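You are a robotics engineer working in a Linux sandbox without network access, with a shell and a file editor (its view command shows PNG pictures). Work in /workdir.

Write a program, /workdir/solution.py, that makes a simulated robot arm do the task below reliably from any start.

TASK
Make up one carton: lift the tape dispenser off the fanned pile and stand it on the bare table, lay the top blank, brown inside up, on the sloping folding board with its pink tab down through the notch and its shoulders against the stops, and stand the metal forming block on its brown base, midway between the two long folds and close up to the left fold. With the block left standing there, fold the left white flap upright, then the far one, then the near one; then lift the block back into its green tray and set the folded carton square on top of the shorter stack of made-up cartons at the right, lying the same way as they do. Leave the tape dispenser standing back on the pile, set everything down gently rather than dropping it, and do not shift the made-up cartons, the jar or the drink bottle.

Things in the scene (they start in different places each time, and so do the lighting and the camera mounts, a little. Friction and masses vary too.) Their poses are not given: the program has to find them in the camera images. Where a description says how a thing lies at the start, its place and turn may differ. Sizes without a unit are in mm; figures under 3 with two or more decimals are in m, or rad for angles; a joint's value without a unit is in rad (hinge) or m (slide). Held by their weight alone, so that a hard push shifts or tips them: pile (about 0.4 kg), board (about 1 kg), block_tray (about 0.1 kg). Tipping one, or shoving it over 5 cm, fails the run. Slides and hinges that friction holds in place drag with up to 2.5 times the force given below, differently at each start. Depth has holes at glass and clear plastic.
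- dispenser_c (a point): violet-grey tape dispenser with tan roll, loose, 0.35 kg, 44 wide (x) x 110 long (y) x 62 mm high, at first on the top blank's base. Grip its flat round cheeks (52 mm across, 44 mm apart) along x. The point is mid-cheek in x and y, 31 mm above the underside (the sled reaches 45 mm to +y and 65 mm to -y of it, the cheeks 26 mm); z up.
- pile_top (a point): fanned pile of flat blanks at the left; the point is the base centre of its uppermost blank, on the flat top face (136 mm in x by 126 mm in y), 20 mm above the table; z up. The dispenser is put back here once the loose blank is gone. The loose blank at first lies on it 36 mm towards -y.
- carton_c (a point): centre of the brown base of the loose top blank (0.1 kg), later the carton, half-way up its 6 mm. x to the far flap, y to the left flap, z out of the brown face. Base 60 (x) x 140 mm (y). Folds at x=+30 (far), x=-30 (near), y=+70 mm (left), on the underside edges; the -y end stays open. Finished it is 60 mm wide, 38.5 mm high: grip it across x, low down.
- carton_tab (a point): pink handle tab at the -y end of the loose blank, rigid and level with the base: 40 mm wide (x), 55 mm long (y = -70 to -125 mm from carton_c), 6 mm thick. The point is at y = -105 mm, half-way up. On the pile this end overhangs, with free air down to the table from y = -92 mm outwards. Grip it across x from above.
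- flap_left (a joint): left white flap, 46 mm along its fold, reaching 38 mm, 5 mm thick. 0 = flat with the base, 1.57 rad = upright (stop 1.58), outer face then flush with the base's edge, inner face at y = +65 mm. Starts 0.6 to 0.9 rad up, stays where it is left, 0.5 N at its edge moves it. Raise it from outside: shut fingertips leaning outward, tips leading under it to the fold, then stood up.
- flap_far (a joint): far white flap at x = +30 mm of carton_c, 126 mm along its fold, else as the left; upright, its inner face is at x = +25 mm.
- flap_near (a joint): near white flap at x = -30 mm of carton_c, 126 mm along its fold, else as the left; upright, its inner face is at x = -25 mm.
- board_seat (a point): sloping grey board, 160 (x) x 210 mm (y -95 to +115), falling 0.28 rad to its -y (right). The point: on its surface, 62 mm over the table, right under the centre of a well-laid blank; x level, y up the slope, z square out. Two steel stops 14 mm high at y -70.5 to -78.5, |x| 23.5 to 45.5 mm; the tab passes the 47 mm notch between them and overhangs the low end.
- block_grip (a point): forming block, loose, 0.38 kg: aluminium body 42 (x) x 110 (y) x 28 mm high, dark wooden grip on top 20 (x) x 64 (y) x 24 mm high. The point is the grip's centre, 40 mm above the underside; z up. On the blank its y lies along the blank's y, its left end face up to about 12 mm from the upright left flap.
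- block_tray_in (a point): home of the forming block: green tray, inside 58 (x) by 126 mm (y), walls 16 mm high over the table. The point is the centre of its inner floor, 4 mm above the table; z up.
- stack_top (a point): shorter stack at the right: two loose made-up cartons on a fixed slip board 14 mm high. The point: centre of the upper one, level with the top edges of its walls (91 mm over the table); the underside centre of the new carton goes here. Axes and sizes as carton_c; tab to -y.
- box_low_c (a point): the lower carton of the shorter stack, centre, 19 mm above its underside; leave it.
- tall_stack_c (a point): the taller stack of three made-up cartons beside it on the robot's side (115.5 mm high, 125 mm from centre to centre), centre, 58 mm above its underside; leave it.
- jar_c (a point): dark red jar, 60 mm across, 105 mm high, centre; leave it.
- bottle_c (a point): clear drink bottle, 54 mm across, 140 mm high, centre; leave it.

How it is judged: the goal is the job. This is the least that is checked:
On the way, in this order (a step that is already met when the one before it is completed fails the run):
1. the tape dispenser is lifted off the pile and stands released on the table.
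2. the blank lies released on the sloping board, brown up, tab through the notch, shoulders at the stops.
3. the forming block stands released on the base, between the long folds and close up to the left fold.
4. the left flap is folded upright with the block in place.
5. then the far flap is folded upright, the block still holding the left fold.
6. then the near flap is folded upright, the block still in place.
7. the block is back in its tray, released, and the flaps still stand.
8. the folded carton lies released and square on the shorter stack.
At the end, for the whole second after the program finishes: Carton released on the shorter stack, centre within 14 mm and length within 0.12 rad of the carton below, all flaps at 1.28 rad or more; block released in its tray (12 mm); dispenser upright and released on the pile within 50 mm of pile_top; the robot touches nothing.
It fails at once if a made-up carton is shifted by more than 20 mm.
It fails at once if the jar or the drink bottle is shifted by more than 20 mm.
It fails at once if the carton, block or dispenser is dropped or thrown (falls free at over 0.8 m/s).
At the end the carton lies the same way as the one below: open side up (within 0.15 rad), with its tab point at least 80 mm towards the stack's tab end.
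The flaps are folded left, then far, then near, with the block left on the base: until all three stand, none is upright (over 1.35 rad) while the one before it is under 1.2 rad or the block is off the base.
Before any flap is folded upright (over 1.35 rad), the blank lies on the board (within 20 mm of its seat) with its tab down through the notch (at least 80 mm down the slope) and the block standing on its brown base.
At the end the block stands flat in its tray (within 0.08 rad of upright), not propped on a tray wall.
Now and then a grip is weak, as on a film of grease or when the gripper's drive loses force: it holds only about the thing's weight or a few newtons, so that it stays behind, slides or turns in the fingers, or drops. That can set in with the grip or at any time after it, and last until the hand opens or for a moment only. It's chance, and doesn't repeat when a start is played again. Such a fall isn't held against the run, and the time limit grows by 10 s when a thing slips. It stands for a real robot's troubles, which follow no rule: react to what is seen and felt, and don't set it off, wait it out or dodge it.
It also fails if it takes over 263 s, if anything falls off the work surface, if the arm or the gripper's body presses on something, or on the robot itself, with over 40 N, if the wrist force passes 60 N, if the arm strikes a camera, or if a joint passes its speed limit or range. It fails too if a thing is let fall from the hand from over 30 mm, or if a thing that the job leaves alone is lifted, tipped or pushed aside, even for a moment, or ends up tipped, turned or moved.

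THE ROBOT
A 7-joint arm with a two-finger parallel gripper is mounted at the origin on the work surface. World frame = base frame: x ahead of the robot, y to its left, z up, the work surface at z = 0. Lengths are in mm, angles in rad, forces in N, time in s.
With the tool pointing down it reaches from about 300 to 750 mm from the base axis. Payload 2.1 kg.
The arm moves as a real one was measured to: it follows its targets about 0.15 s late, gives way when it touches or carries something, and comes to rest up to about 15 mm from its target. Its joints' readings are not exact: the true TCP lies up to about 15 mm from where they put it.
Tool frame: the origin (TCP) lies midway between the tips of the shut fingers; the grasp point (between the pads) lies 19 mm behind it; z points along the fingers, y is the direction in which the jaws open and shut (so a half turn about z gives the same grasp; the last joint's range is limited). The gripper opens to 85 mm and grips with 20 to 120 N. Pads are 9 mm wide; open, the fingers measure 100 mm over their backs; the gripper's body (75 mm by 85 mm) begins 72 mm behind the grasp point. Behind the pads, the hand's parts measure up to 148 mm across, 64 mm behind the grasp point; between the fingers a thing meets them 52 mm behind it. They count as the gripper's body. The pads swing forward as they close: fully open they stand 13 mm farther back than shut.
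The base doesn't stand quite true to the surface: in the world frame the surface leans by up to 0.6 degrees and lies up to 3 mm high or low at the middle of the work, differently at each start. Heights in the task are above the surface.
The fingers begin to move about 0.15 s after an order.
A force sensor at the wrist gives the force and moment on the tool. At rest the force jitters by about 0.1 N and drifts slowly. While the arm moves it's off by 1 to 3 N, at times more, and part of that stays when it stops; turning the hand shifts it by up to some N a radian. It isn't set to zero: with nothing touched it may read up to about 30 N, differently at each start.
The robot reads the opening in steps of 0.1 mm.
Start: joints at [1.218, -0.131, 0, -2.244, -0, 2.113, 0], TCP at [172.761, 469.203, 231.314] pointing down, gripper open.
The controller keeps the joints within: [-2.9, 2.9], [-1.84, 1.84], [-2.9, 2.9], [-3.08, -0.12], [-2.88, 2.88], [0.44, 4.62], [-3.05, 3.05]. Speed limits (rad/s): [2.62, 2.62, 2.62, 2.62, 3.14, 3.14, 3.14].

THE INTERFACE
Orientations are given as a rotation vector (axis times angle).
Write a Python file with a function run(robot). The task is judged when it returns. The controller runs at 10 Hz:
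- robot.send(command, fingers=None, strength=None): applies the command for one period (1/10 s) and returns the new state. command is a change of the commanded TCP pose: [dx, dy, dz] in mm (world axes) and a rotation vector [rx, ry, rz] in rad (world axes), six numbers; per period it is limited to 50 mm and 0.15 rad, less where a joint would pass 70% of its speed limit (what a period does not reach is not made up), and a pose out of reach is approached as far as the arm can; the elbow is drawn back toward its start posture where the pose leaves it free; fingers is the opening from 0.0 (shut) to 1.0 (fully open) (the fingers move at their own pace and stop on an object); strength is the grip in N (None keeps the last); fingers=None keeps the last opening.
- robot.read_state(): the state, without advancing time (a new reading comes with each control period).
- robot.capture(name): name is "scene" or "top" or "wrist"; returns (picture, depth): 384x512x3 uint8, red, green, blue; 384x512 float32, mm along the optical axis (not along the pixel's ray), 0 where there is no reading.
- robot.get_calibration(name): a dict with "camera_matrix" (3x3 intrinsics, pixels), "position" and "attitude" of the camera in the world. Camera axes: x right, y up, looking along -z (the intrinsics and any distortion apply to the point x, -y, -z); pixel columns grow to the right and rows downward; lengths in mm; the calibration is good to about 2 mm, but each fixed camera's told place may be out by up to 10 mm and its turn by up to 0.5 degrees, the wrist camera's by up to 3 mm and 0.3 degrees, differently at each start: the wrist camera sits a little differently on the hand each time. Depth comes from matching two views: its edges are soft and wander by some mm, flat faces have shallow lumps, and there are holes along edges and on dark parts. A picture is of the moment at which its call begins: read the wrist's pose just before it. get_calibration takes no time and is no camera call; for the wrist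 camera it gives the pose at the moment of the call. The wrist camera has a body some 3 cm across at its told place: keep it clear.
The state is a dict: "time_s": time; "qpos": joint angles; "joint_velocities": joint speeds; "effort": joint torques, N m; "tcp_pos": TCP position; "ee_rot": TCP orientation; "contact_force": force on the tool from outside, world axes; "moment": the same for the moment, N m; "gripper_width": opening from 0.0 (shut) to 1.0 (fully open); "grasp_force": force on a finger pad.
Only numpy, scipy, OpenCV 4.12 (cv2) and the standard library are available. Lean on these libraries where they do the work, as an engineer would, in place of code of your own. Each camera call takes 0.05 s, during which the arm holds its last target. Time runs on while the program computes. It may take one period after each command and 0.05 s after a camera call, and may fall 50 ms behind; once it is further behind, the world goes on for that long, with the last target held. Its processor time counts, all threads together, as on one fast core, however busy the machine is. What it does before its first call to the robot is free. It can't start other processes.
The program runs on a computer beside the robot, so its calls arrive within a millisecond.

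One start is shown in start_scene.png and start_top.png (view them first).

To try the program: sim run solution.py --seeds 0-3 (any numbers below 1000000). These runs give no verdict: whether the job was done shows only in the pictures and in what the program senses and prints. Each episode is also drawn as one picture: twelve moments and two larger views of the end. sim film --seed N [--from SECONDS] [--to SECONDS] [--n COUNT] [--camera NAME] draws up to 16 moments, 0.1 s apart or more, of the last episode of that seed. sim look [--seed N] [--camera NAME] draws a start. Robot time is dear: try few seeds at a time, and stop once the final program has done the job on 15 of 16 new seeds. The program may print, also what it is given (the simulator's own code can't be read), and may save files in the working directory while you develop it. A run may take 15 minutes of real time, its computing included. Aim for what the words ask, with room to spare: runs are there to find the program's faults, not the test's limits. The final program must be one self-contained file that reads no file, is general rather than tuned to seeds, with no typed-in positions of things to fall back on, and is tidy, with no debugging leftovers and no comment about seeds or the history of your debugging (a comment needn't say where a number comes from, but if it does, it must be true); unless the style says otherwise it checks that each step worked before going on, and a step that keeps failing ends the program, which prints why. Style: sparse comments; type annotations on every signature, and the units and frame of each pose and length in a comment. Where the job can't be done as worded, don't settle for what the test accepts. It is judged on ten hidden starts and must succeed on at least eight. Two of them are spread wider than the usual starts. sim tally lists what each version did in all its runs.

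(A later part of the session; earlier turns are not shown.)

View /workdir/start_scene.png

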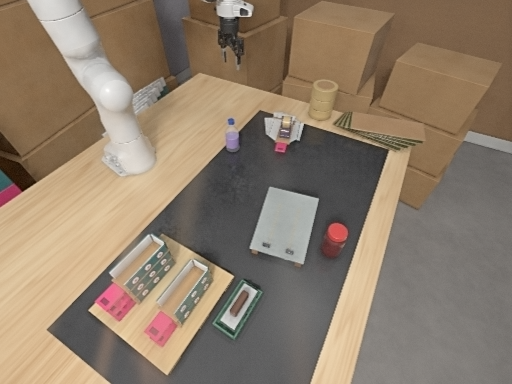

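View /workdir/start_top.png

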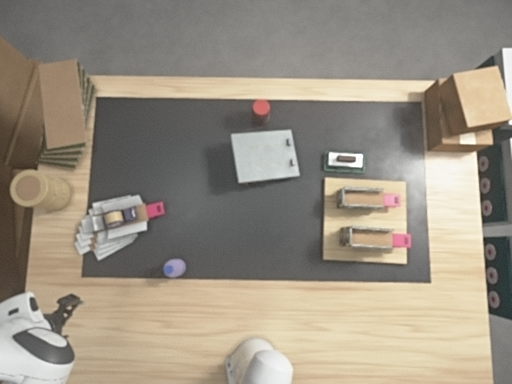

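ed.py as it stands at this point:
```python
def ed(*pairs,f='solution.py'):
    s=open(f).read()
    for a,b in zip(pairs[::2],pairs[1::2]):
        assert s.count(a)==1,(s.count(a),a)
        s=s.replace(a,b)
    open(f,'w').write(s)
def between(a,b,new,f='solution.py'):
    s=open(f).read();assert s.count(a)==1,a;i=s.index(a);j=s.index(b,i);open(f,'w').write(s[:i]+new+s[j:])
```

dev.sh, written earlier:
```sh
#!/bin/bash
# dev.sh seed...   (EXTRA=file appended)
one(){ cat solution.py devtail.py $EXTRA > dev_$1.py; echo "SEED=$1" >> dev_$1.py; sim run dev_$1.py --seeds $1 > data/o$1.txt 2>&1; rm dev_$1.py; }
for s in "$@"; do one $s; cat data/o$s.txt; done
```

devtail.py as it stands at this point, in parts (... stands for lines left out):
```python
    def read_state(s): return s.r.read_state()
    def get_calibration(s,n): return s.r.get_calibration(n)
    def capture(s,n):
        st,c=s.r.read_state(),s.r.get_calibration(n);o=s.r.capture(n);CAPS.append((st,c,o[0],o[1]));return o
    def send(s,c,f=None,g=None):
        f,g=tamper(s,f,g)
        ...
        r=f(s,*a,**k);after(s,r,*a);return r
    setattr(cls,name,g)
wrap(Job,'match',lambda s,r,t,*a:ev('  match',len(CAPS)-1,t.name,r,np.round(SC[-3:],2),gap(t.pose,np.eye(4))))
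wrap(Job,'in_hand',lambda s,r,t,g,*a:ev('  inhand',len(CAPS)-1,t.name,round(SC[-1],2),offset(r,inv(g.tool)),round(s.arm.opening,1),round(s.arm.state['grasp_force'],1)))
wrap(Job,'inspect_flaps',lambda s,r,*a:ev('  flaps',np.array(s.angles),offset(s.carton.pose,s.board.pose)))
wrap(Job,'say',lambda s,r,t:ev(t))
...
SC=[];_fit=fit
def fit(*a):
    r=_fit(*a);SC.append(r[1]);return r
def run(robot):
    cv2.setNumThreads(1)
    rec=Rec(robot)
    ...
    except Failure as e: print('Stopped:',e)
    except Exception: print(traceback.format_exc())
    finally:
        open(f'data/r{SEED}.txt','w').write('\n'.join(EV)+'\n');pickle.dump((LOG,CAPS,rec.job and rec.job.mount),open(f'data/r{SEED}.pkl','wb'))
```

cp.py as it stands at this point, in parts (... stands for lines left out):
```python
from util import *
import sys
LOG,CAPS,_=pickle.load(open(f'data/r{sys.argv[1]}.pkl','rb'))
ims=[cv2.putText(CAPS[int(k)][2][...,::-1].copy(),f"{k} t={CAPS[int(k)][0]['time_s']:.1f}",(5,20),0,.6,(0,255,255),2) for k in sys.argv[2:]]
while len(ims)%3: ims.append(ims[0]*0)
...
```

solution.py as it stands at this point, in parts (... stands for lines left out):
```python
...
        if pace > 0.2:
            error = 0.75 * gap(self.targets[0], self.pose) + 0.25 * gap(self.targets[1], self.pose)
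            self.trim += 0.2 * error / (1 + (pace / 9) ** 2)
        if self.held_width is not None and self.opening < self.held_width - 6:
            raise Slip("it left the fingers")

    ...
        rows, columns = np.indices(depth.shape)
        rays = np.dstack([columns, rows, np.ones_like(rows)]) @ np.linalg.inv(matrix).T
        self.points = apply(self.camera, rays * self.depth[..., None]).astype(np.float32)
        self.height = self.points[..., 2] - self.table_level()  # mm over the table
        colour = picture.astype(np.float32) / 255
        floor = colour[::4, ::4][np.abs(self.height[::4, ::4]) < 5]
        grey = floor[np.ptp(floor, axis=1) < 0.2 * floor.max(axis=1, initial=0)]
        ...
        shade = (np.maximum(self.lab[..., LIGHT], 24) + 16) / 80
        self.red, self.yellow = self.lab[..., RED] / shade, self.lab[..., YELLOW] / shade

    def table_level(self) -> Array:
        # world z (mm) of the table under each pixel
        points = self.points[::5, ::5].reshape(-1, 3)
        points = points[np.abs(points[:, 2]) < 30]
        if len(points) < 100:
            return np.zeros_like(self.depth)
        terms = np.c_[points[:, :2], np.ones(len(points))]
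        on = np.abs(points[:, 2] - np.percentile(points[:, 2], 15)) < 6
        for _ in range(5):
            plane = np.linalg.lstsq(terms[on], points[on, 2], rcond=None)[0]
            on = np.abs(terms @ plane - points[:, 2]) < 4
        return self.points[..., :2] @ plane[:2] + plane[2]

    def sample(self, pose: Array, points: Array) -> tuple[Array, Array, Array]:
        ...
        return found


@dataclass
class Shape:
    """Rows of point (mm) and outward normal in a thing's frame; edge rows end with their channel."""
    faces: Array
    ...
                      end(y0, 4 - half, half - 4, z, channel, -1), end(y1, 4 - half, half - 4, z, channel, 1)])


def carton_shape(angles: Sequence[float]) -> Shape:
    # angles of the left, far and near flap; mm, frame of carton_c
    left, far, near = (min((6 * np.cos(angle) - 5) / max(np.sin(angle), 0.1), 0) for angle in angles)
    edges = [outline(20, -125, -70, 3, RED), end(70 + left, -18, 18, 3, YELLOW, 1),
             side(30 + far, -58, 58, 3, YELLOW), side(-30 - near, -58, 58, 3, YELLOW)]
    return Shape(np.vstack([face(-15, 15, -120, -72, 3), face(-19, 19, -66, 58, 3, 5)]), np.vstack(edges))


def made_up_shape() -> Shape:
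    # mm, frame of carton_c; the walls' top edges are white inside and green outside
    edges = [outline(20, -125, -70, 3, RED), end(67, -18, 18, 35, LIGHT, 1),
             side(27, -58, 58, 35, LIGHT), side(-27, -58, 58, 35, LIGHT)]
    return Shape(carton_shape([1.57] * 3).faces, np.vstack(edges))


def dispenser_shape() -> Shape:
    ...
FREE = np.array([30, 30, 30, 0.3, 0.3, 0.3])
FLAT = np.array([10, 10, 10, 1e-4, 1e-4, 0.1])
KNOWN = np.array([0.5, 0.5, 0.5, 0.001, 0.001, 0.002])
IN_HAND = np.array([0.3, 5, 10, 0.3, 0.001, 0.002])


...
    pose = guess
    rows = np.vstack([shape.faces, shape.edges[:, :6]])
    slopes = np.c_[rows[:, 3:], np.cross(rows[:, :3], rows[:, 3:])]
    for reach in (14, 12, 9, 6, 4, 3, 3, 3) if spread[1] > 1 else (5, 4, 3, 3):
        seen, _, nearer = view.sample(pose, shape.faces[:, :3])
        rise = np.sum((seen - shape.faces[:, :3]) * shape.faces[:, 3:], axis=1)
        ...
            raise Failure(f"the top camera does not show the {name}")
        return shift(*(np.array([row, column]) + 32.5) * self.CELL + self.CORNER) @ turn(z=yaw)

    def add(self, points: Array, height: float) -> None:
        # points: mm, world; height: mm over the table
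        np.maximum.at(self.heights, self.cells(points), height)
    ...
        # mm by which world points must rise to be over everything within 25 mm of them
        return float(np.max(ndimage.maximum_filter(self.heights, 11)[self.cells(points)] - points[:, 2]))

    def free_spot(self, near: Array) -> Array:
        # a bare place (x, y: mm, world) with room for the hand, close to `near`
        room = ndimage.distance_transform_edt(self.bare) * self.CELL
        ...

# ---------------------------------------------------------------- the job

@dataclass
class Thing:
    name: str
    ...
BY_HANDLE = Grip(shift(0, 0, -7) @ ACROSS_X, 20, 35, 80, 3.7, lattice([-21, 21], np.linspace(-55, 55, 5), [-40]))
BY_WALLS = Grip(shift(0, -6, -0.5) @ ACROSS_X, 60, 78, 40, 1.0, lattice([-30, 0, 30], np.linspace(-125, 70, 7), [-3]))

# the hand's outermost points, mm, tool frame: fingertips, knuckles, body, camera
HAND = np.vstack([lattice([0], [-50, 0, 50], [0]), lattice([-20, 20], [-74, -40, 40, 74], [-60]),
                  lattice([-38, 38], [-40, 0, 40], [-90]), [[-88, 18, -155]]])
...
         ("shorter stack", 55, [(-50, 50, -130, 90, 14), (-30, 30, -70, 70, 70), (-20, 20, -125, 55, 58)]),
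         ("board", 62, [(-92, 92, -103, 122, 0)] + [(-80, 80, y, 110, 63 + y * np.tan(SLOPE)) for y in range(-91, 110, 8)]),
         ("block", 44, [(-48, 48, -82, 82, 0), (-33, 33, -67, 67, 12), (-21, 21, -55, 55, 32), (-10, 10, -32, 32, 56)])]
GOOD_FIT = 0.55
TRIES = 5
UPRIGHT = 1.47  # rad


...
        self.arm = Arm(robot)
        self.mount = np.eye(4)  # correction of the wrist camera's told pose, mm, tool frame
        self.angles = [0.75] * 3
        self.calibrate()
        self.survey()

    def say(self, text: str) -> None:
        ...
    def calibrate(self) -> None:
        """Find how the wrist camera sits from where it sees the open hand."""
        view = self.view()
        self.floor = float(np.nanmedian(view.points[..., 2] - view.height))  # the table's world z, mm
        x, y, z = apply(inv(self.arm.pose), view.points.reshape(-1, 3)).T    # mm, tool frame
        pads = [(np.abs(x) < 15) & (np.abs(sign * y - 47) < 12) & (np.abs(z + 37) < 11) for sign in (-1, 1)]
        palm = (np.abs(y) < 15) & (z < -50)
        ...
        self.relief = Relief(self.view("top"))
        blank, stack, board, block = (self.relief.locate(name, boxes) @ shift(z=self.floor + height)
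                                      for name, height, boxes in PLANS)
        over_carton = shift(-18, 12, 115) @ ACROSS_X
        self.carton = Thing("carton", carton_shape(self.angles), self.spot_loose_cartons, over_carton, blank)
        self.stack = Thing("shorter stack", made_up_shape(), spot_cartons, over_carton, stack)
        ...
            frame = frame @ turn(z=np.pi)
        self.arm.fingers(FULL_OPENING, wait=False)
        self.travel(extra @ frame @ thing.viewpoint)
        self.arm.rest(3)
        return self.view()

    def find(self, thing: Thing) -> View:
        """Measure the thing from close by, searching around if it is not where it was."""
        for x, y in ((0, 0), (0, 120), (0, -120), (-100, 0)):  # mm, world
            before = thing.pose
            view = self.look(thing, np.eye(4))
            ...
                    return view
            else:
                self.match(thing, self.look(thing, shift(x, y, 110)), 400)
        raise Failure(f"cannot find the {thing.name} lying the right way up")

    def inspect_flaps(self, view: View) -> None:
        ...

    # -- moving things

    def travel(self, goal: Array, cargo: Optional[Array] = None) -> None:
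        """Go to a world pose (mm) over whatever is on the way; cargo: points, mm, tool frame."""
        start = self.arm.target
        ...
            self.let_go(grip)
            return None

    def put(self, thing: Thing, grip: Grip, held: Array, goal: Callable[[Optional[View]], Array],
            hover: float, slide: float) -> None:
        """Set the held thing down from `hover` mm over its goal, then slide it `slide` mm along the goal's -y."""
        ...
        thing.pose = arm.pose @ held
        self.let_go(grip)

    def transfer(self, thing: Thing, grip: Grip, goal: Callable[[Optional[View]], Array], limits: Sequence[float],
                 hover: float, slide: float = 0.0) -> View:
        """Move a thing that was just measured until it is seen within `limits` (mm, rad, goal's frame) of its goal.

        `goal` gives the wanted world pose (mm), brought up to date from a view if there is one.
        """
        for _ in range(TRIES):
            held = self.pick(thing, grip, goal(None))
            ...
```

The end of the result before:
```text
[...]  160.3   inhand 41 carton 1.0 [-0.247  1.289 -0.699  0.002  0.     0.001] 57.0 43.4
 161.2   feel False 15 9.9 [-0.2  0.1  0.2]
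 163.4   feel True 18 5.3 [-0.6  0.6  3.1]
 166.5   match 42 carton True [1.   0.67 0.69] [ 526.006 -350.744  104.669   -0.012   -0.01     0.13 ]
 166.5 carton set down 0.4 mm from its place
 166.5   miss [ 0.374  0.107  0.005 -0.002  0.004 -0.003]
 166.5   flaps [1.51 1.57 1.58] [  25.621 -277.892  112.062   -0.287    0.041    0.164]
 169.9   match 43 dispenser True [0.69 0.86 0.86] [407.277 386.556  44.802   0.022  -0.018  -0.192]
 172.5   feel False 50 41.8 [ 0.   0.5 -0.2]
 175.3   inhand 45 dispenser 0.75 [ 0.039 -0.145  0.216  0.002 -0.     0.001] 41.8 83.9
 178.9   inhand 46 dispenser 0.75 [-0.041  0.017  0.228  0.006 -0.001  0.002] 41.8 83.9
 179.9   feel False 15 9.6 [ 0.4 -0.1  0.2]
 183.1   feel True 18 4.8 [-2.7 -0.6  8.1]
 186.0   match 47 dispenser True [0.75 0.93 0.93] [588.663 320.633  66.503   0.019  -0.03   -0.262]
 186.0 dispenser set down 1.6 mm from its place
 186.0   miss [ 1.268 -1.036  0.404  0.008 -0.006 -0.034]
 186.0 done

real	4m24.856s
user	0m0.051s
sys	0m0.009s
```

View /workdir/pics/film_14_0.png

```bash
cd /workdir; ls -la data/r0.pkl; sim film --seed 0 --from 98 --to 128 --n 16 --camera wrist; sim film --seed 0 --from 28.4 --to 30.4 --n 6 --camera wrist
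```

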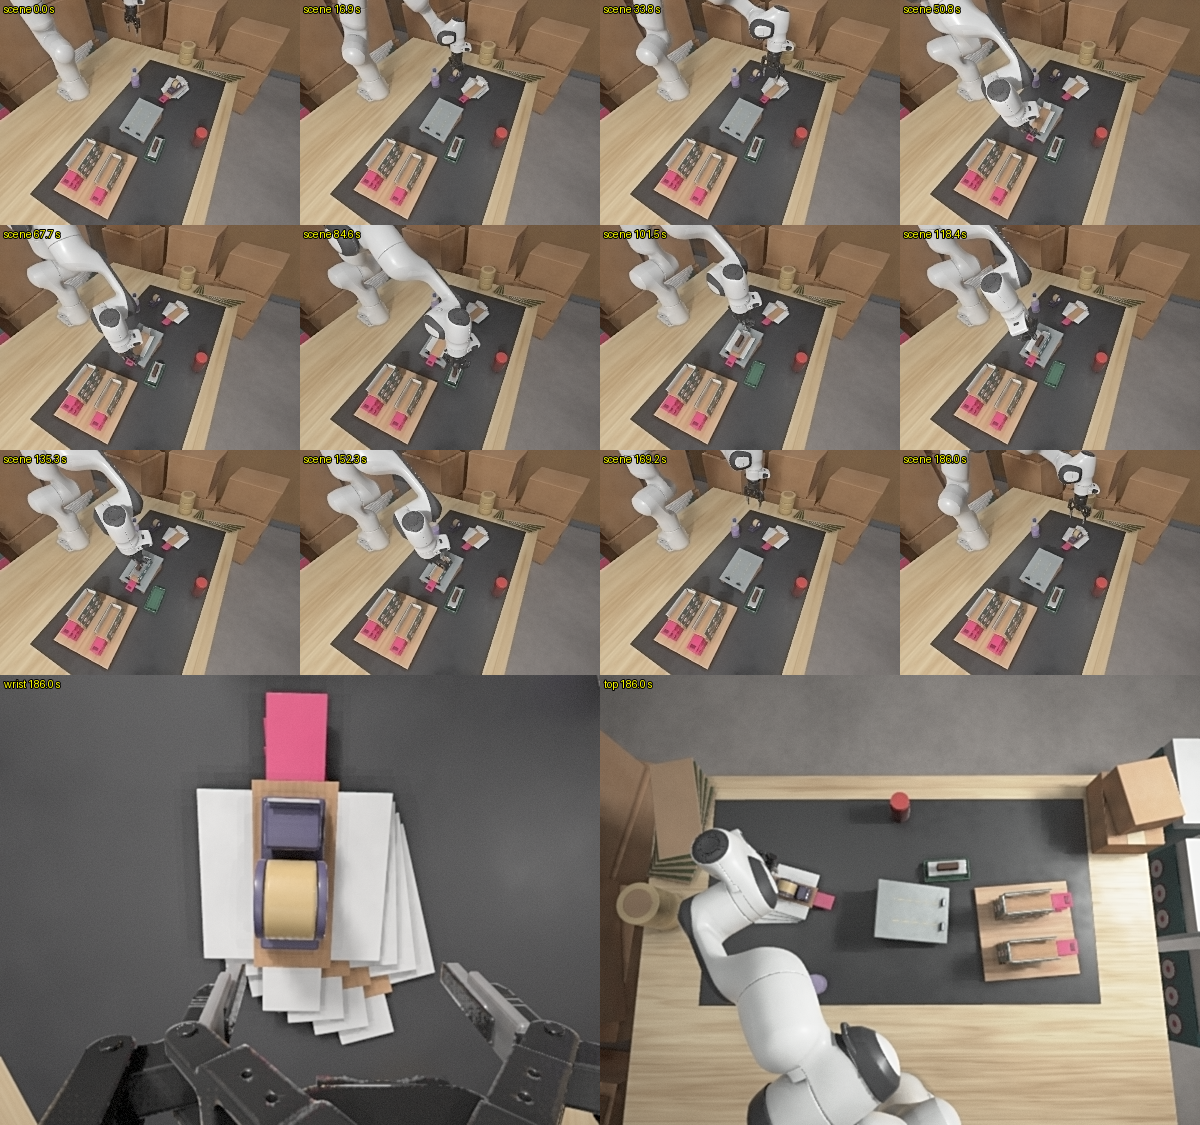

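```text
-rw-r--r-- 1 agent agent 67108864 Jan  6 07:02 data/r0.pkl
picture: /workdir/pics/part_1_0.png
picture: /workdir/pics/part_2_0.png
```

View /workdir/pics/part_1_0.png

View /workdir/pics/part_2_0.png

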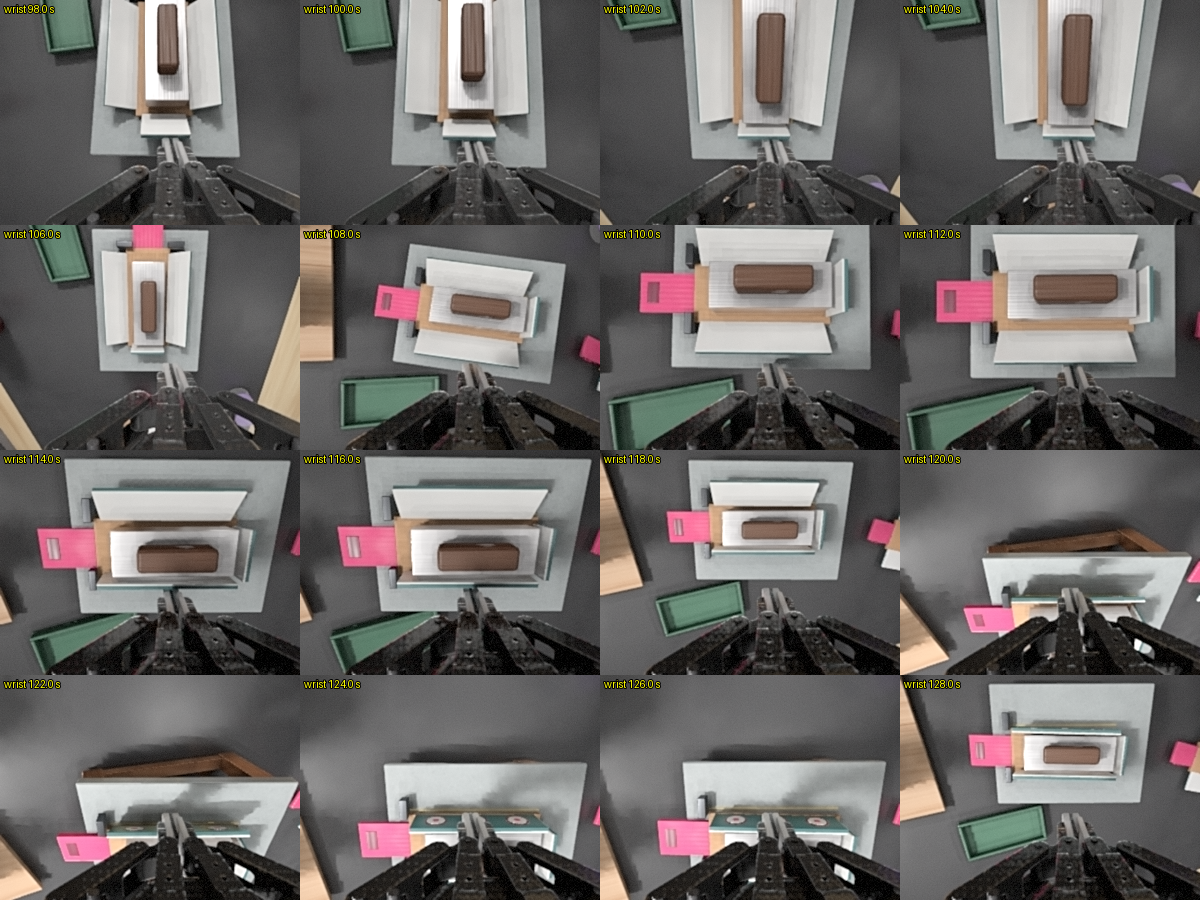

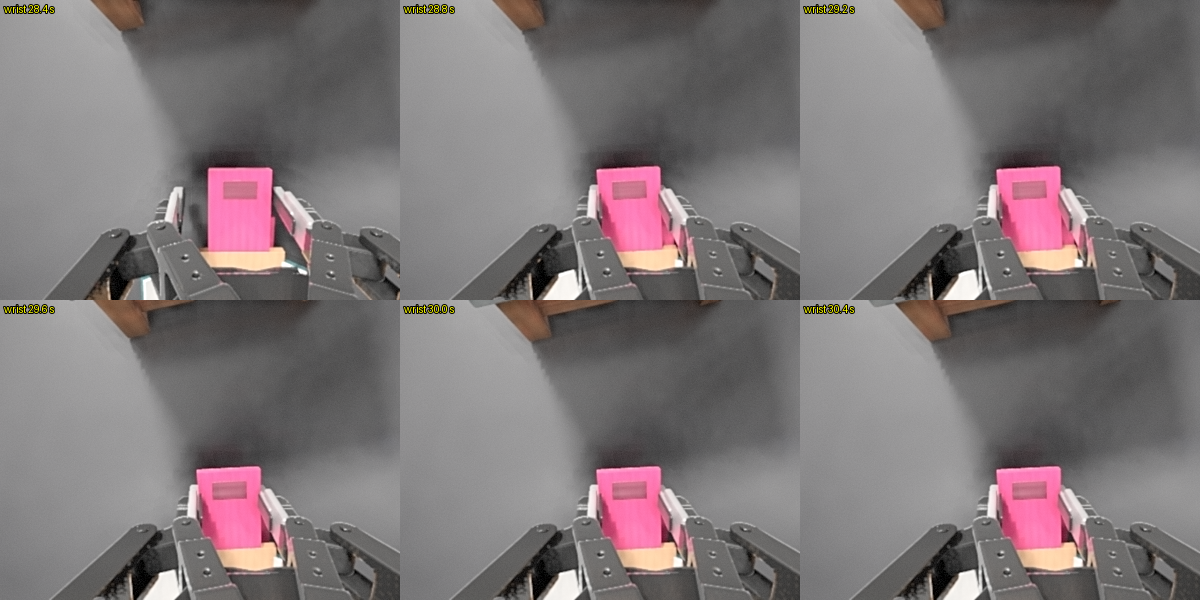

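```bash
cd /workdir; python3 - <<'E'
from ed import *
ed('IN_HAND = np.array([0.3, 5, 10, 0.3, 0.001, 0.002])','IN_HAND = np.array([5, 10, 20, 0.3, 0.004, 0.008])\nBY_AN_END = np.array([30, 10, 60, 0.5, 0.02, 0.2])',
'(5, 4, 3, 3):','(7, 5, 4, 3, 3):')
between('    def add(self, points','    def free_spot','''    def cut(self, points: Array, height: float) -> None:
        # lowers the surroundings of the points (mm, world) to this height, mm over the table
        region = np.zeros(self.SIZE, bool)
        region[self.cells(points)] = True
        region = ndimage.maximum_filter(region, 7) & (self.heights < 100)
        self.heights[region] = np.minimum(self.heights[region], height)

    def shortfall(self, points: Array, loose: Array) -> float:
        """Mm by which points must rise to clear all within 25 mm, `loose` too; both: world x, y, z over the table."""
        heights = self.heights.copy()
        np.maximum.at(heights, self.cells(loose), loose[:, 2])
        return float(np.max(ndimage.maximum_filter(heights, 11)[self.cells(points)] - points[:, 2]))

''')
between('@dataclass\nclass Thing','# the hand\'s outermost','''@dataclass(eq=False)
class Thing:
    name: str
    shape: Shape
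    spot: Callable[[View], list[Array]]
    viewpoint: Array  # tool pose for a look, mm, thing's frame
    pose: Array       # where it was last known to be, mm, world


@dataclass
class Grip:
    tips: Array       # fingertips' pose, mm, thing's frame
    width: float      # mm along tool y, closed on the thing
    opening: float    # mm along tool y, to approach and let go
    strength: float   # N
    weight: float     # N
    underside: Array  # points, mm, thing's frame
    spread: Array     # play in the fingers, mm and rad, thing's frame
    lift: float = 20.0   # mm along the thing's z before the grip is checked
    droop: float = 0.08  # rad that the thing may turn in a sound grip

    @property
    def tool(self) -> Array:
        # TCP pose, mm, thing's frame
        return self.tips @ shift(z=pad_setback(self.width))

    @property
    def pivot(self) -> Array:
        # between the pads, mm, thing's frame
        return shift(y=self.tips[1, 3])


BY_CHEEKS = Grip(shift(0, -3, -11) @ ACROSS_X, 44, 60, 80, 3.5, face(-22, 22, -65, 45, -31, 25)[:, :3], IN_HAND)
BY_TAB = Grip(shift(0, -108, -15) @ turn(x=-0.14) @ ACROSS_X, 40, 58, 70, 1.0, face(-60, 60, -125, 100, -5, 30)[:, :3],
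              BY_AN_END, lift=35.0, droop=0.14)
BY_HANDLE = Grip(shift(0, 0, -8) @ ACROSS_X, 20, 35, 70, 3.7, face(-21, 21, -55, 55, -40, 25)[:, :3], IN_HAND)
BY_WALLS = Grip(shift(0, -6, -0.5) @ ACROSS_X, 60, 78, 40, 1.0, face(-30, 30, -125, 70, -3, 30)[:, :3], IN_HAND)

# the tops of the things that get moved: points, mm, each in its own frame
DISPENSER_TOP = face(-22, 22, -60, 40, 31, 15)[:, :3]
CARTON_TOP = face(-55, 55, -63, 95, 32, 15)[:, :3]
BLOCK_TOP = face(-15, 15, -45, 45, 12, 15)[:, :3]

''')
between('        over_carton =','    def look(','''        self.relief.cut(apply(blank, CARTON_TOP), 22)
        self.relief.cut(apply(block, BLOCK_TOP), 18)
        self.pile = blank @ shift(0, 36, -3)  # pile_top, mm, world
        self.carton = Thing("carton", carton_shape(self.angles), spot_cartons, shift(-18, 8, 115) @ ACROSS_X, blank)
        self.stack = Thing("shorter stack", made_up_shape(), spot_cartons, shift(-10, 0, 85) @ ACROSS_X, stack)
        self.dispenser = Thing("dispenser", dispenser_shape(), spot_dispensers, shift(-18, 10, 80) @ ACROSS_X,
                               blank @ shift(0, 20, 34))
        self.board = Thing("board", BOARD, spot_boards, shift(-18, 30, 150) @ ACROSS_X, board @ turn(x=SLOPE))
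        self.block = Thing("block", BLOCK, spot_blocks, shift(-18, 25, 70) @ ACROSS_X, block)

    def could_be(self, thing: Thing, pose: Array) -> bool:
        """Whether a world pose (mm) can be this thing's, and is not that of another like it."""
        x, y, z = offset(pose, self.stack.pose)[:3]  # mm, stack's frame
        short, tall = (abs(x - centre) < 35 and abs(y) < 35 and z < top for centre, top in ((0, 10), (-125, 50)))
        if thing is self.stack:
            return short and z > -15
        on_pile = offset(pose, self.pile)
        return thing is not self.carton or not (short or tall or np.hypot(*on_pile[:2]) < 15 and on_pile[2] < 0)

    def match(self, thing: Thing, view: View) -> bool:
        """Update the thing's pose if the view shows it."""
        fits = [fit(view, thing.shape, guess) for guess in [*thing.spot(view), thing.pose]]
        scores = [score * self.could_be(thing, pose) for pose, score in fits]
        if max(scores) > GOOD_FIT:
            thing.pose = fits[int(np.argmax(scores))][0]
        return max(scores) > GOOD_FIT

''')
between('        for x, y in ((0, 0)','        raise Failure(f"cannot find','''        for x, y in ((0, 0), (0, 120), (0, -120), (-100, 0), (0, 0)):  # mm, world
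            before = thing.pose
            view = self.look(thing, np.eye(4))
            if self.match(thing, view):
                moved = gap(thing.pose, before)
                if np.linalg.norm(moved[:3]) < 35 and np.linalg.norm(moved[3:]) < 0.35:
                    return view
            else:
                self.match(thing, self.look(thing, shift(x, y, 110)))
''')
between('    def travel(','    def transfer(','''    def travel(self, goal: Array, thing: Optional[Thing] = None, cargo: Array = np.zeros((0, 3))) -> None:
        """Go to a world pose (mm) over whatever is on the way; cargo: the held thing's points, mm, tool frame."""
        start = self.arm.target
        way = gap(goal, start)
        if np.linalg.norm(way[:2]) < (8 if thing else 60) and np.linalg.norm(way[3:]) < 0.4:
            self.arm.move([goal], 200)
            return
        way[2] = 0
        swept = np.vstack([apply(nudged(start, way * share), np.vstack([HAND, cargo])) for share in np.linspace(0, 1, 30)])
        tops = ((self.dispenser, DISPENSER_TOP), (self.carton, CARTON_TOP), (self.block, BLOCK_TOP))
        loose = np.vstack([apply(other.pose, top) for other, top in tops if other is not thing])
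        height = start[2, 3] + self.relief.shortfall(swept - self.floor * UP, loose - self.floor * UP) + 20
        corners = [shift(z=max(height - pose[2, 3], 0)) @ pose for pose in (start, goal)]
        self.arm.move([*corners, goal], 230 if thing else 330)

    def in_hand(self, thing: Thing, grip: Grip, held: Array, view: View) -> Optional[Array]:
        """The thing's pose (mm, tool frame) if it is seen in the fingers; `held` is what it was."""
        for swing in (0, -0.2, 0.2, -0.4, 0.4, -0.6, 0.6):
            guess = self.arm.pose @ held @ grip.pivot @ turn(x=swing) @ inv(grip.pivot)
            pose, score = fit(view, thing.shape, guess, grip.spread)
            if score > GOOD_FIT:
                return inv(self.arm.pose) @ pose
        return None

    def let_go(self, grip: Grip) -> None:
        arm = self.arm
        arm.held_width = None
        arm.fingers(grip.opening)
        arm.load = 0.0
        arm.move([arm.target @ shift(z=-55)], 120)

    def grasp_for(self, thing: Thing, grip: Grip, goal: Array) -> Array:
        """The TCP pose (mm, thing's frame) that suits the thing as it lies and its goal (mm, world)."""
        pitch = np.arcsin(thing.pose[2, 1])
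        tool = grip.pivot @ turn(x=np.clip(pitch, -0.35, 0.45) - pitch) @ inv(grip.pivot) @ grip.tool
        tool = tool @ shift(z=min((thing.pose @ tool)[2, 3] + pad_setback(grip.width) - self.table_z - 1, 0))
        tools = [tool, tool @ turn(z=np.pi)]
        return tools[int(np.argmin([max(abs(twist(thing.pose @ t)), abs(twist(goal @ t)), 2.8) for t in tools]))]

    def pick(self, thing: Thing, grip: Grip, goal: Array) -> Optional[Array]:
        """Grip and lift the thing; returns its pose (mm, tool frame), or None if it did not come along."""
        arm = self.arm
        tool = self.grasp_for(thing, grip, goal)
        arm.fingers(grip.opening, wait=False)
        self.travel(thing.pose @ tool @ shift(z=-50))
        arm.settle(2.5)
        free = arm.rest(1)
        grasp = self.upon(thing, tool)(self.view())
        arm.step(grasp @ shift(z=-50))
        if not arm.feel(grasp[:3, 2], 50, 45, 9, free):
            arm.settle()
        elif offset(arm.pose, grasp)[2] < -12:
            self.say(f"the fingers met something on the way to the {thing.name}")
            self.let_go(grip)
            return None
        else:
            arm.move([arm.pose @ shift(z=-4)], 40)
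        arm.fingers(0, grip.strength)
        grasp, up = arm.target, thing.pose[:3, 2]
        expected = inv(arm.pose) @ thing.pose
        try:
            if not -9 < arm.opening - grip.width < 4 or arm.state["grasp_force"] < 0.5 * grip.strength:
                raise Slip(f"{arm.state['grasp_force']:.0f} N at {arm.opening:.0f} mm")
            arm.held_width, arm.load = arm.opening, grip.weight
            arm.move([shift(*up * grip.lift) @ grasp], 70)
            arm.rest(3)
            held = self.in_hand(thing, grip, expected, self.view())
            if held is None:
                raise Slip("it is not seen in the fingers")
            moved = offset(held @ grip.pivot, expected @ grip.pivot)
            if np.linalg.norm(moved[1:3]) > 4.5 or abs(moved[3]) > grip.droop:
                raise Slip("it moved in the fingers")
            return held
        except Slip as slip:
            self.say(f"poor grip on the {thing.name}: {slip}")
            arm.held_width = None
            lifted = gap(arm.target, grasp)[:3] @ up
            if arm.opening > grip.width - 12 and lifted > 1:
                arm.feel(-up, lifted, 25, grip.weight + 2, arm.rest(1))
            self.let_go(grip)
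            return None

    def put(self, thing: Thing, grip: Grip, held: Array, goal: Goal, hover: float, slide: float) -> None:
        """Set the held thing down from `hover` mm over its goal, then slide it `slide` mm along the goal's -y."""
        arm = self.arm
        try:
            self.travel(goal(None) @ shift(0, slide, hover) @ inv(held), thing, apply(held, grip.underside))
            arm.settle(1.5)
            free = arm.rest(2)
            view = self.view()
            seen = self.in_hand(thing, grip, held, view)
            held = held if seen is None else seen
            place = goal(view)
            arm.move([place @ shift(0, slide, hover) @ inv(held)], 60, 0.5)
            press = grip.weight + 1.8
            if not arm.feel(-place[:3, 2], hover - 5, 30, press + 2, free):
                arm.settle()
                arm.feel(-place[:3, 2], 18, 9, press, free)
            if slide:
                arm.feel(-place[:3, 1], slide + 2, 8, 6, arm.rest(1))
            arm.rest(2)
        except Slip as slip:
            self.say(f"lost the {thing.name}: {slip}")
        thing.pose = arm.pose @ held
        self.let_go(grip)

''')
s=open('solution.py').read().replace('Callable[[Optional[View]], Array]','Goal');open('solution.py','w').write(s)
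ed('GOOD_FIT = 0.55','Goal = Callable[[Optional[View]], Array]  # a wanted world pose, mm, brought up to date from a view if given one\nGOOD_FIT = 0.55',
'''of its goal.

        `goal` gives the wanted world pose (mm), brought up to date from a view if there is one.
        """''','of its goal."""',
'''        self.arm.rest(3)
        return self.view()
''','''        self.arm.rest(3)
        view = self.view()
        self.table_z = float(view.table @ [*thing.pose[:2, 3], 1])
        return view
''',
'''        self.height = self.points[..., 2] - self.table_level()  # mm over the table
''','''        self.table = self.table_plane()
        self.height = self.points[..., 2] - self.points[..., :2] @ self.table[:2] - self.table[2]  # mm over the table
''','''    def table_level(self) -> Array:
        # world z (mm) of the table under each pixel''','''    def table_plane(self) -> Array:
        # a, b, c of z = a x + b y + c, mm, world''','return np.zeros_like(self.depth)','return np.zeros(3)','return self.points[..., :2] @ plane[:2] + plane[2]','return plane',
'''        self.calibrate()
''','''        self.floor = 0.0        # the table's world z, mm, roughly
        self.table_z = 0.0      # the same under the thing last looked at
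        self.calibrate()
''',"  # the table's world z, mm\n","\n",'.T    # mm, tool frame','.T  # mm, tool frame','self.held_width - 6','self.held_width - 9')
between('    def fold(','def run(','''    def raise_flap(self, flap: int, finish: float) -> None:
        """Lead the leaning fingertips under the flap and stand them up, following its edge to `finish` rad."""
        arm = self.arm
        start = self.angles[flap]
        lean = 0.3 if flap else 0.45
        while lean > 0.04 and not reachable(self.pusher(flap, start, lean, 8)):
            lean -= 0.05
        up = self.carton.pose[:3, 2]
        entry = self.pusher(flap, start, lean, 8)
        arm.fingers(0, wait=False)
        arm.move([shift(*up * 70) @ entry], 250)
        arm.move([shift(*up * 12) @ entry], 130)
        arm.settle(2.0)
        arm.feel(-up, 12, 25, 5, arm.rest(1))
        arm.move([self.pusher(flap, start + (finish - start) * share, lean - (lean + 0.03) * share ** 1.5)
                  for share in np.linspace(0, 1, 8)], 20, 0.3)
        arm.settle()
        clear = self.pusher(flap, finish, -0.03, 7)
        arm.move([clear], 40)
        lookout = shift(65, 0, 105) @ ACROSS_Y if flap else shift(-18, 45, 125) @ ACROSS_X
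        arm.move([shift(*up * 60) @ clear, self.carton.pose @ lookout], 220)
        arm.rest(3)

    def fold(self, flap: int) -> None:
        for attempt in range(TRIES):
            self.raise_flap(flap, (1.56 if flap else 1.6) + 0.03 * attempt)
            view = self.view()
            under_block = inv(self.block.pose) @ self.carton.pose
            if not self.match(self.block, view):
                raise Failure("the block is no longer seen on the blank")
            # the block hides the folds, so it gives the blank's turn and the tab gives its place
            self.carton.pose, score = fit(view, TAB_AND_BASE, self.block.pose @ under_block, KNOWN)
            if score < GOOD_FIT or np.any(np.abs(offset(self.block.pose, self.carton.pose @ BLOCK_SEAT)[:3]) > 8):
                raise Failure("the block has left its place on the blank")
            self.inspect_flaps(view)
            self.say(f"{FLAPS[flap]} flap at {self.angles[flap]:.2f} rad")
            if self.angles[flap] > UPRIGHT:
                return
        raise Failure(f"the {FLAPS[flap]} flap will not stand upright")

    # -- the steps

    def park_dispenser(self) -> None:
        view = self.find(self.carton)
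        self.pile = self.carton.pose @ shift(0, 36, -3)
        parking = self.pile @ shift(z=11)  # dispenser_c on the table, mm, world
        parking[:2, 3] = self.relief.free_spot(self.pile[:3, 3]) + 10 * self.pile[:2, 1]
        if not self.match(self.dispenser, view):
            self.find(self.dispenser)
        self.transfer(self.dispenser, BY_CHEEKS, self.fixed(parking), (30, 30, 10, 0.12, 0.12, 4), 20)

    def lay_blank(self) -> None:
        self.find(self.board)
        self.inspect_flaps(self.find(self.carton))
        seat = self.upon(self.board, shift(0, -0.5, 3))
        self.inspect_flaps(self.transfer(self.carton, BY_TAB, seat, (6, 4.5, 3, 0.04, 0.05, 0.06), 25, 4))

    def stand_block(self) -> Array:
        # returns the block's home: world pose of block_grip, mm
        view = self.find(self.block)
        tray, score = fit(view, TRAY, self.block.pose @ shift(z=-40), FLAT)
        home = tray @ shift(z=40) if score > GOOD_FIT else self.block.pose
        self.transfer(self.block, BY_HANDLE, self.upon(self.carton, BLOCK_SEAT), (2.5, 4, 3, 0.05, 0.06, 0.03), 35)
        return home

    def stack_carton(self) -> None:
        self.find(self.stack)
        for _ in range(TRIES):
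            self.inspect_flaps(self.find(self.carton))
            if min(self.angles) > STANDING:
                break
            self.raise_flap(int(np.argmin(self.angles)), 1.56)
        else:
            raise Failure("the flaps do not stay up without the block")
        top = self.fixed(self.stack.pose @ shift(z=38.5))
        self.inspect_flaps(self.transfer(self.carton, BY_WALLS, top, (5, 7, 4, 0.06, 0.08, 0.06), 20))
        if min(self.angles) < STANDING - 0.1:
            self.say("a flap has sagged on the way to the stack")

    def do(self) -> None:
        self.park_dispenser()
        self.lay_blank()
        home = self.stand_block()
        for flap in range(3):
            self.fold(flap)
        self.find(self.block)
        self.transfer(self.block, BY_HANDLE, self.fixed(home), (8, 8, 4, 0.05, 0.06, 0.12), 25)
        self.stack_carton()
        self.find(self.dispenser)
        self.transfer(self.dispenser, BY_CHEEKS, self.fixed(self.pile @ shift(0, 5, 31)), (25, 25, 6, 0.1, 0.1, 4), 20)
        self.say("done")


''')
ed('UPRIGHT = 1.47  # rad','''UPRIGHT = 1.47   # rad, asked of a flap just folded
STANDING = 1.40  # rad, asked of it afterwards
BLOCK_SEAT = shift(0, 5, 43)  # block_grip on the blank, mm, frame of carton_c''',
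'''    edges = [outline(20, -125, -70, 3, RED), end(70''','''    edges = [TAB_AND_BASE.edges, end(70''','''    edges = [outline(20, -125, -70, 3, RED), end(67''','''    edges = [TAB_AND_BASE.edges, end(67''',
'Shape(np.vstack([face(-15, 15, -120, -72, 3), face(-19, 19, -66, 58, 3, 5)]), np','Shape(TAB_AND_BASE.faces, np','carton_shape([1.57] * 3).faces','TAB_AND_BASE.faces',
'def carton_shape(','''# mm, frame of carton_c
TAB_AND_BASE = Shape(np.vstack([face(-15, 15, -120, -72, 3), face(-19, 19, -66, 58, 3, 5)]), outline(20, -125, -70, 3, RED))


def carton_shape(''')
ed("CAPS.append((st,c,o[0],o[1]))","CAPS.append((st,c,o[0],(o[1]*20).astype('u2')))",
"offset(r,inv(g.tool))","r is not None and offset(r@g.pivot,inv(g.tool)@g.pivot)",
"pickle.dump((LOG,CAPS,rec.job and rec.job.mount),open(f'data/r{SEED}.pkl','wb'))","pickle.dump((LOG,CAPS[:50],rec.job and rec.job.mount),open(f'data/r{SEED}.pkl','wb'));pickle.dump(CAPS[50:110],open(f'data/r{SEED}b.pkl','wb'))",
"def run(robot):","""_upon=Job.upon
def upon(sup,pl):
    g=_upon(sup,pl)
    def h(v):
        p=sup.pose;r=g(v)
        if v is not None: ev('  upon',sup.name,round(SC[-1],2),offset(sup.pose,p))
        return r
    return h
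Job.upon=staticmethod(upon)
def run(robot):""",f='devtail.py')
E
cat >> util.py <<'E'
def load(s):
    LOG,CAPS,m=pickle.load(open(f'data/r{s}.pkl','rb'));CAPS+=pickle.load(open(f'data/r{s}b.pkl','rb'))
    return LOG,[(a,b,c,d.astype('f4')/20) for a,b,c,d in CAPS],m
def mkview(S,cap,m):
    s,c,im,d=cap;T=pose(s['tcp_pos'],s['ee_rot']);return S.View(im,d,c['camera_matrix'],T@m@np.linalg.inv(T)@pose(c['position'],c['attitude']))
E
sed -i "s/pickle.load(open(f'data\/r{sys.argv\[1\]}.pkl','rb'))/load(sys.argv[1])/" lg.py cp.py
sed -i 's/^for s in.*/for s in "$@"; do one $s \& done; wait; for s in "$@"; do cat data\/o$s.txt; done/' dev.sh
time ./dev.sh 1 3 5; cat data/r1.txt
```

```text
seed 1: ran (164.71 s, 0.51 s of it while the program computed)
  peaks (forces smoothed over 0.04 s; joint_speed as a share of its limit): {'wrist_N': 30.98, 'joint_speed': 0.45}
  printed:
      16.2 s  dispenser set down 1.3 mm from its place
      51.2 s  carton set down 4.2 mm from its place
      67.6 s  block set down 0.8 mm from its place
      78.0 s  left flap at 1.15 rad
      88.3 s  left flap at 1.57 rad
      98.0 s  far flap at 1.58 rad
     107.9 s  near flap at 1.57 rad
     126.5 s  block set down 1.4 mm from its place
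     144.8 s  carton set down 1.4 mm from its place
     163.3 s  dispenser set down 1.4 mm from its place
     163.3 s  done
seed 1 drawn, picture: /workdir/pics/film_17_1.png
1 run
seed 3: ran (189.45 s, 0.55 s of it while the program computed)
  peaks (forces smoothed over 0.04 s; joint_speed as a share of its limit): {'wrist_N': 35.94, 'joint_speed': 0.5}
  printed:
      18.4 s  dispenser set down 2.8 mm from its place
      65.1 s  carton set down 2.2 mm from its place
      81.2 s  block set down 0.7 mm from its place
      91.6 s  left flap at 0.50 rad
     102.1 s  left flap at 1.58 rad
     112.8 s  far flap at 1.57 rad
     123.0 s  near flap at 1.57 rad
     139.6 s  block set down 1.4 mm from its place
     148.5 s  poor grip on the carton: it is not seen in the fingers
     157.2 s  poor grip on the carton: it is not seen in the fingers
     166.1 s  poor grip on the carton: it is not seen in the fingers
     175.1 s  poor grip on the carton: it is not seen in the fingers
     184.1 s  poor grip on the carton: it is not seen in the fingers
    Stopped: the carton is not in its place after 5 tries
seed 3 drawn, picture: /workdir/pics/film_15_3.png
1 run
seed 5: ran (167.73 s, 0.53 s of it while the program computed)
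  peaks (forces smoothed over 0.04 s; joint_speed as a share of its limit): {'wrist_N': 26.01, 'joint_speed': 0.61}
  printed:
      19.0 s  dispenser set down 0.9 mm from its place
      54.1 s  carton set down 4.0 mm from its place
      70.1 s  block set down 0.7 mm from its place
      81.4 s  left flap at 0.96 rad
      91.6 s  left flap at 1.57 rad
     102.8 s  far flap at 1.57 rad
     112.9 s  near flap at 1.58 rad
     129.6 s  block set down 1.6 mm from its place
     148.6 s  carton set down 1.0 mm from its place
     166.3 s  dispenser set down 1.9 mm from its place
     166.3 s  done
seed 5 drawn, picture: /workdir/pics/film_16_5.png
1 run
   2.6   match 2 carton True [0.98 0.98] [438.267 270.768  30.771   0.001  -0.014   0.302]
   2.6   match 2 dispenser True [0.98 0.89 0.82] [435.062 280.908  65.678   0.013  -0.015   0.31 ]
   4.0   upon dispenser 0.93 [-0.694 -1.351  0.152 -0.     0.    -0.   ]
   5.2   feel False 50 42.0 [-0.1  0.2 -0.6]
   7.2   inhand 4 dispenser 0.73 [-0.902 -0.131 -0.268 -0.004  0.003 -0.01 ] 41.9 81.7
   9.4   inhand 5 dispenser 0.74 [-0.925 -0.191 -0.339 -0.     0.005 -0.015] 41.9 81.7
  10.4   feel False 15 9.2 [ 0.  -0.1  0.6]
  13.2   feel True 18 3.1 [-2.2 -2.3  7.1]
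  16.2   match 6 dispenser True [0.74 1.   1.  ] [575.599 352.687  40.466   0.006  -0.008   0.321]
  16.2 dispenser set down 1.3 mm from its place
  16.2   miss [1.235 0.29  1.735 0.006 0.006 0.019]
  18.4   match 7 board True [1.   0.86 0.3 ] [437.55   13.136  70.001   0.273  -0.029  -0.078]
  20.1   match 8 carton True [0.3 1.  1. ] [438.745 268.878  31.401   0.002  -0.012   0.305]
  20.1   flaps [0.7  0.83 0.72] [ -20.228  235.12  -105.85    -0.265    0.059    0.383]
  21.8   upon carton 0.94 [-4.981 -0.257 -0.608 -0.     0.    -0.006]
  23.1   feel False 50 41.8 [-0.2  0.  -0.5]
  25.4   inhand 10 carton 0.98 [-0.31  -0.02  -1.737 -0.073  0.017  0.016] 35.3 69.9
  29.3   inhand 11 carton 0.98 [-0.278 -1.27  -2.372 -0.217  0.018  0.002] 35.2 70.4
  29.3   upon board 0.0 [ 0.  0. -0.  0. -0. -0.]
  30.9   feel True 20 13.3 [-0.8 -0.7  6. ]
  31.8   feel False 6 3.2 [ 1.  -0.1 -4.3]
  35.0   match 12 carton True [1.   0.95 1.  ] [442.278   9.274  79.25    0.171  -0.029  -0.063]
  35.0   upon board 0.66 [-2.15  -1.367  0.009 -0.001 -0.     0.001]
  37.4   upon carton 1.0 [-3.925  0.314 -0.702  0.     0.    -0.004]
  38.6   feel False 50 42.1 [ 0.2  0.2 -0. ]
  41.5   inhand 14 carton 1.0 [-0.298  0.219  0.384 -0.066  0.006  0.006] 35.5 69.9
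  43.7   inhand 15 carton 1.0 [-0.27   0.158  0.34  -0.064  0.009  0.009] 35.5 69.9
  43.7   upon board 0.02 [ 0.  0. -0.  0. -0. -0.]
  44.9   feel False 20 14.3 [-1.6 -0.9  4.4]
  47.2   feel True 18 1.6 [-5.  -0.2  3.5]
  48.0   feel False 6 4.0 [ 1.9  2.7 -2.3]
  51.2   match 16 carton True [0.02 1.   1.  ] [439.185   9.521  72.188   0.269  -0.028  -0.071]
  51.2   upon board 0.41 [ 0.  0. -0.  0. -0. -0.]
  51.2 carton set down 4.2 mm from its place
  51.2   miss [ 4.11  -0.898  0.001 -0.004  0.002  0.006]
  51.2   flaps [0.69 0.83 0.71] [ 4.11  -1.398  3.001 -0.004  0.002  0.006]
  53.0   match 17 block True [0.41 0.98 0.98] [ 713.526 -132.749   53.061   -0.013   -0.012    0.037]
  55.0   upon block 0.98 [-1.984 -1.642 -0.242  0.     0.    -0.001]
  56.2   feel False 50 42.5 [-0.1 -0.   0.6]
  58.1   inhand 19 block 0.96 [ 0.179  0.453 -0.27   0.008  0.005 -0.005] 16.5 70.4
  61.9   inhand 20 block 0.97 [ 0.285  0.526 -0.109  0.004  0.006 -0.01 ] 16.5 70.4
  61.9   upon carton 0.99 [-0.072 -0.374 -0.16   0.    -0.     0.002]
  63.4   feel False 30 25.0 [-0.2  0.1  0. ]
  64.7   feel True 18 4.8 [-2.4 -0.9  5.8]
  67.6   match 21 block True [0.99 0.97 0.97] [438.625   3.141 115.274   0.269  -0.029  -0.058]
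  67.6   upon carton 0.85 [ 1.602  0.611  0.067  0.     0.    -0.001]
  67.6 block set down 0.8 mm from its place
  67.6   miss [-0.834  0.069  0.322  0.     0.001  0.012]
  70.8   feel False 12 3.0 [-0.1  1.5  3.2]
  78.0   match 22 block True [0.85 1.   1.  ] [438.573 -11.491 115.497   0.272  -0.043  -0.057]
  78.0   flaps [1.15 0.83 0.71] [  7.089 -14.68    7.087   0.     -0.012   0.009]
  78.0 left flap at 1.15 rad
  81.2   feel False 12 4.5 [-0.3 -0.2  0.5]
  88.3   match 23 block True [1.   0.98 0.98] [440.176 -13.104 115.332   0.27   -0.035  -0.075]
  88.3   flaps [1.57 0.83 0.71] [  8.396 -16.561   7.325  -0.003  -0.006  -0.01 ]
  88.3 left flap at 1.57 rad
  92.5   feel False 12 5.3 [-0.6  0.4 -0.4]
  98.0   match 24 block True [1. 1. 1.] [438.349 -18.534 113.089   0.267  -0.041  -0.084]
  98.0   flaps [1.56 1.58 0.69] [  7.984 -22.735   6.997  -0.006  -0.014  -0.017]
  98.0 far flap at 1.58 rad
 101.0   feel False 12 4.1 [ 0.4 -0.   0. ]
 107.9   match 25 block True [0.99 1.   1.  ] [442.063 -17.704 113.405   0.267  -0.034  -0.135]
 107.9   flaps [1.55 1.57 1.57] [ 11.411 -21.722   6.834  -0.006  -0.013  -0.068]
 107.9 near flap at 1.57 rad
 110.2   match 26 block True [1.   0.98 0.98] [443.415 -12.675 115.504   0.27   -0.028  -0.132]
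 112.1   upon block 0.97 [-0.819 -1.067 -0.273  0.001  0.    -0.   ]
 113.3   feel False 50 42.1 [ 0.1  0.2 -0.2]
 115.2   inhand 28 block 0.96 [ 0.258 -0.052 -0.24   0.     0.002 -0.003] 16.6 69.3
 119.3   inhand 29 block 0.95 [ 0.261 -0.042 -0.293  0.004  0.003 -0.005] 16.6 69.3
 120.5   feel False 20 15.2 [ 0.1 -0.3  0.1]
 123.5   feel True 18 5.0 [-1.   0.5  6.6]
 126.5   match 30 block True [0.95 0.99 0.99] [ 710.875 -135.747   52.992   -0.015   -0.011    0.04 ]
 126.5 block set down 1.4 mm from its place
 126.5   miss [ 1.102  0.918  0.088 -0.002  0.002  0.007]
 128.4   match 31 shorter stack True [1.   0.17 0.72] [ 492.075 -377.928   65.02    -0.016   -0.002    0.052]
 130.3   match 32 carton True [0.72 0.93 0.93] [444.003  -5.964  72.596   0.27   -0.025  -0.142]
 130.3   flaps [1.55 1.55 1.59] [ 10.161 -15.807   7.352  -0.003  -0.005  -0.065]
 132.2   upon carton 0.65 [-0.231 -0.027 -0.225  0.     0.    -0.   ]
 133.4   feel False 50 41.8 [-0.1  0.5 -0.3]
 135.8   inhand 34 carton 0.77 [-0.137  1.586 -0.609  0.003  0.003 -0.001] 57.0 43.7
 139.1   inhand 35 carton 0.83 [-0.217  1.717 -0.689  0.003  0.003 -0.001] 57.0 43.7
 140.2   feel False 15 10.5 [ 0.   0.1 -0.6]
 141.7   feel True 18 5.0 [-1.4  0.7  5.8]
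 144.8   match 36 carton True [0.9  0.18 0.9 ] [ 491.419 -378.58   103.503   -0.016   -0.       0.045]
 144.8 carton set down 1.4 mm from its place
 144.8   miss [-0.618 -1.224 -0.029 -0.     0.002 -0.007]
 144.8   flaps [1.56 1.54 1.59] [  87.865 -361.791  135.036   -0.288    0.035    0.123]
 148.1   match 37 dispenser True [0.9  0.93 0.93] [575.706 351.963  39.999   0.006  -0.01    0.335]
 150.3   upon dispenser 0.89 [-1.068 -0.464  0.121  0.    -0.     0.   ]
 151.6   feel False 50 42.2 [-0.4  0.2 -0.2]
 155.0   inhand 39 dispenser 0.86 [-0.775  1.047 -1.466  0.005 -0.002 -0.013] 41.8 83.9
 157.4   inhand 40 dispenser 0.89 [-0.708  1.084 -1.359  0.005 -0.002 -0.014] 41.8 83.8
 158.5   feel False 15 10.4 [0.6 0.1 0.5]
 160.4   feel True 18 3.5 [-1.  -1.9  6.8]
 163.3   match 41 dispenser True [0.89 0.93 0.93] [426.99  310.308  60.258   0.01   -0.001   0.296]
 163.3 dispenser set down 1.4 mm from its place
 163.3   miss [ 1.397  0.059  1.535  0.012  0.012 -0.005]
 163.3 done

real	4m31.525s
user	0m0.136s
sys	0m0.032s
```

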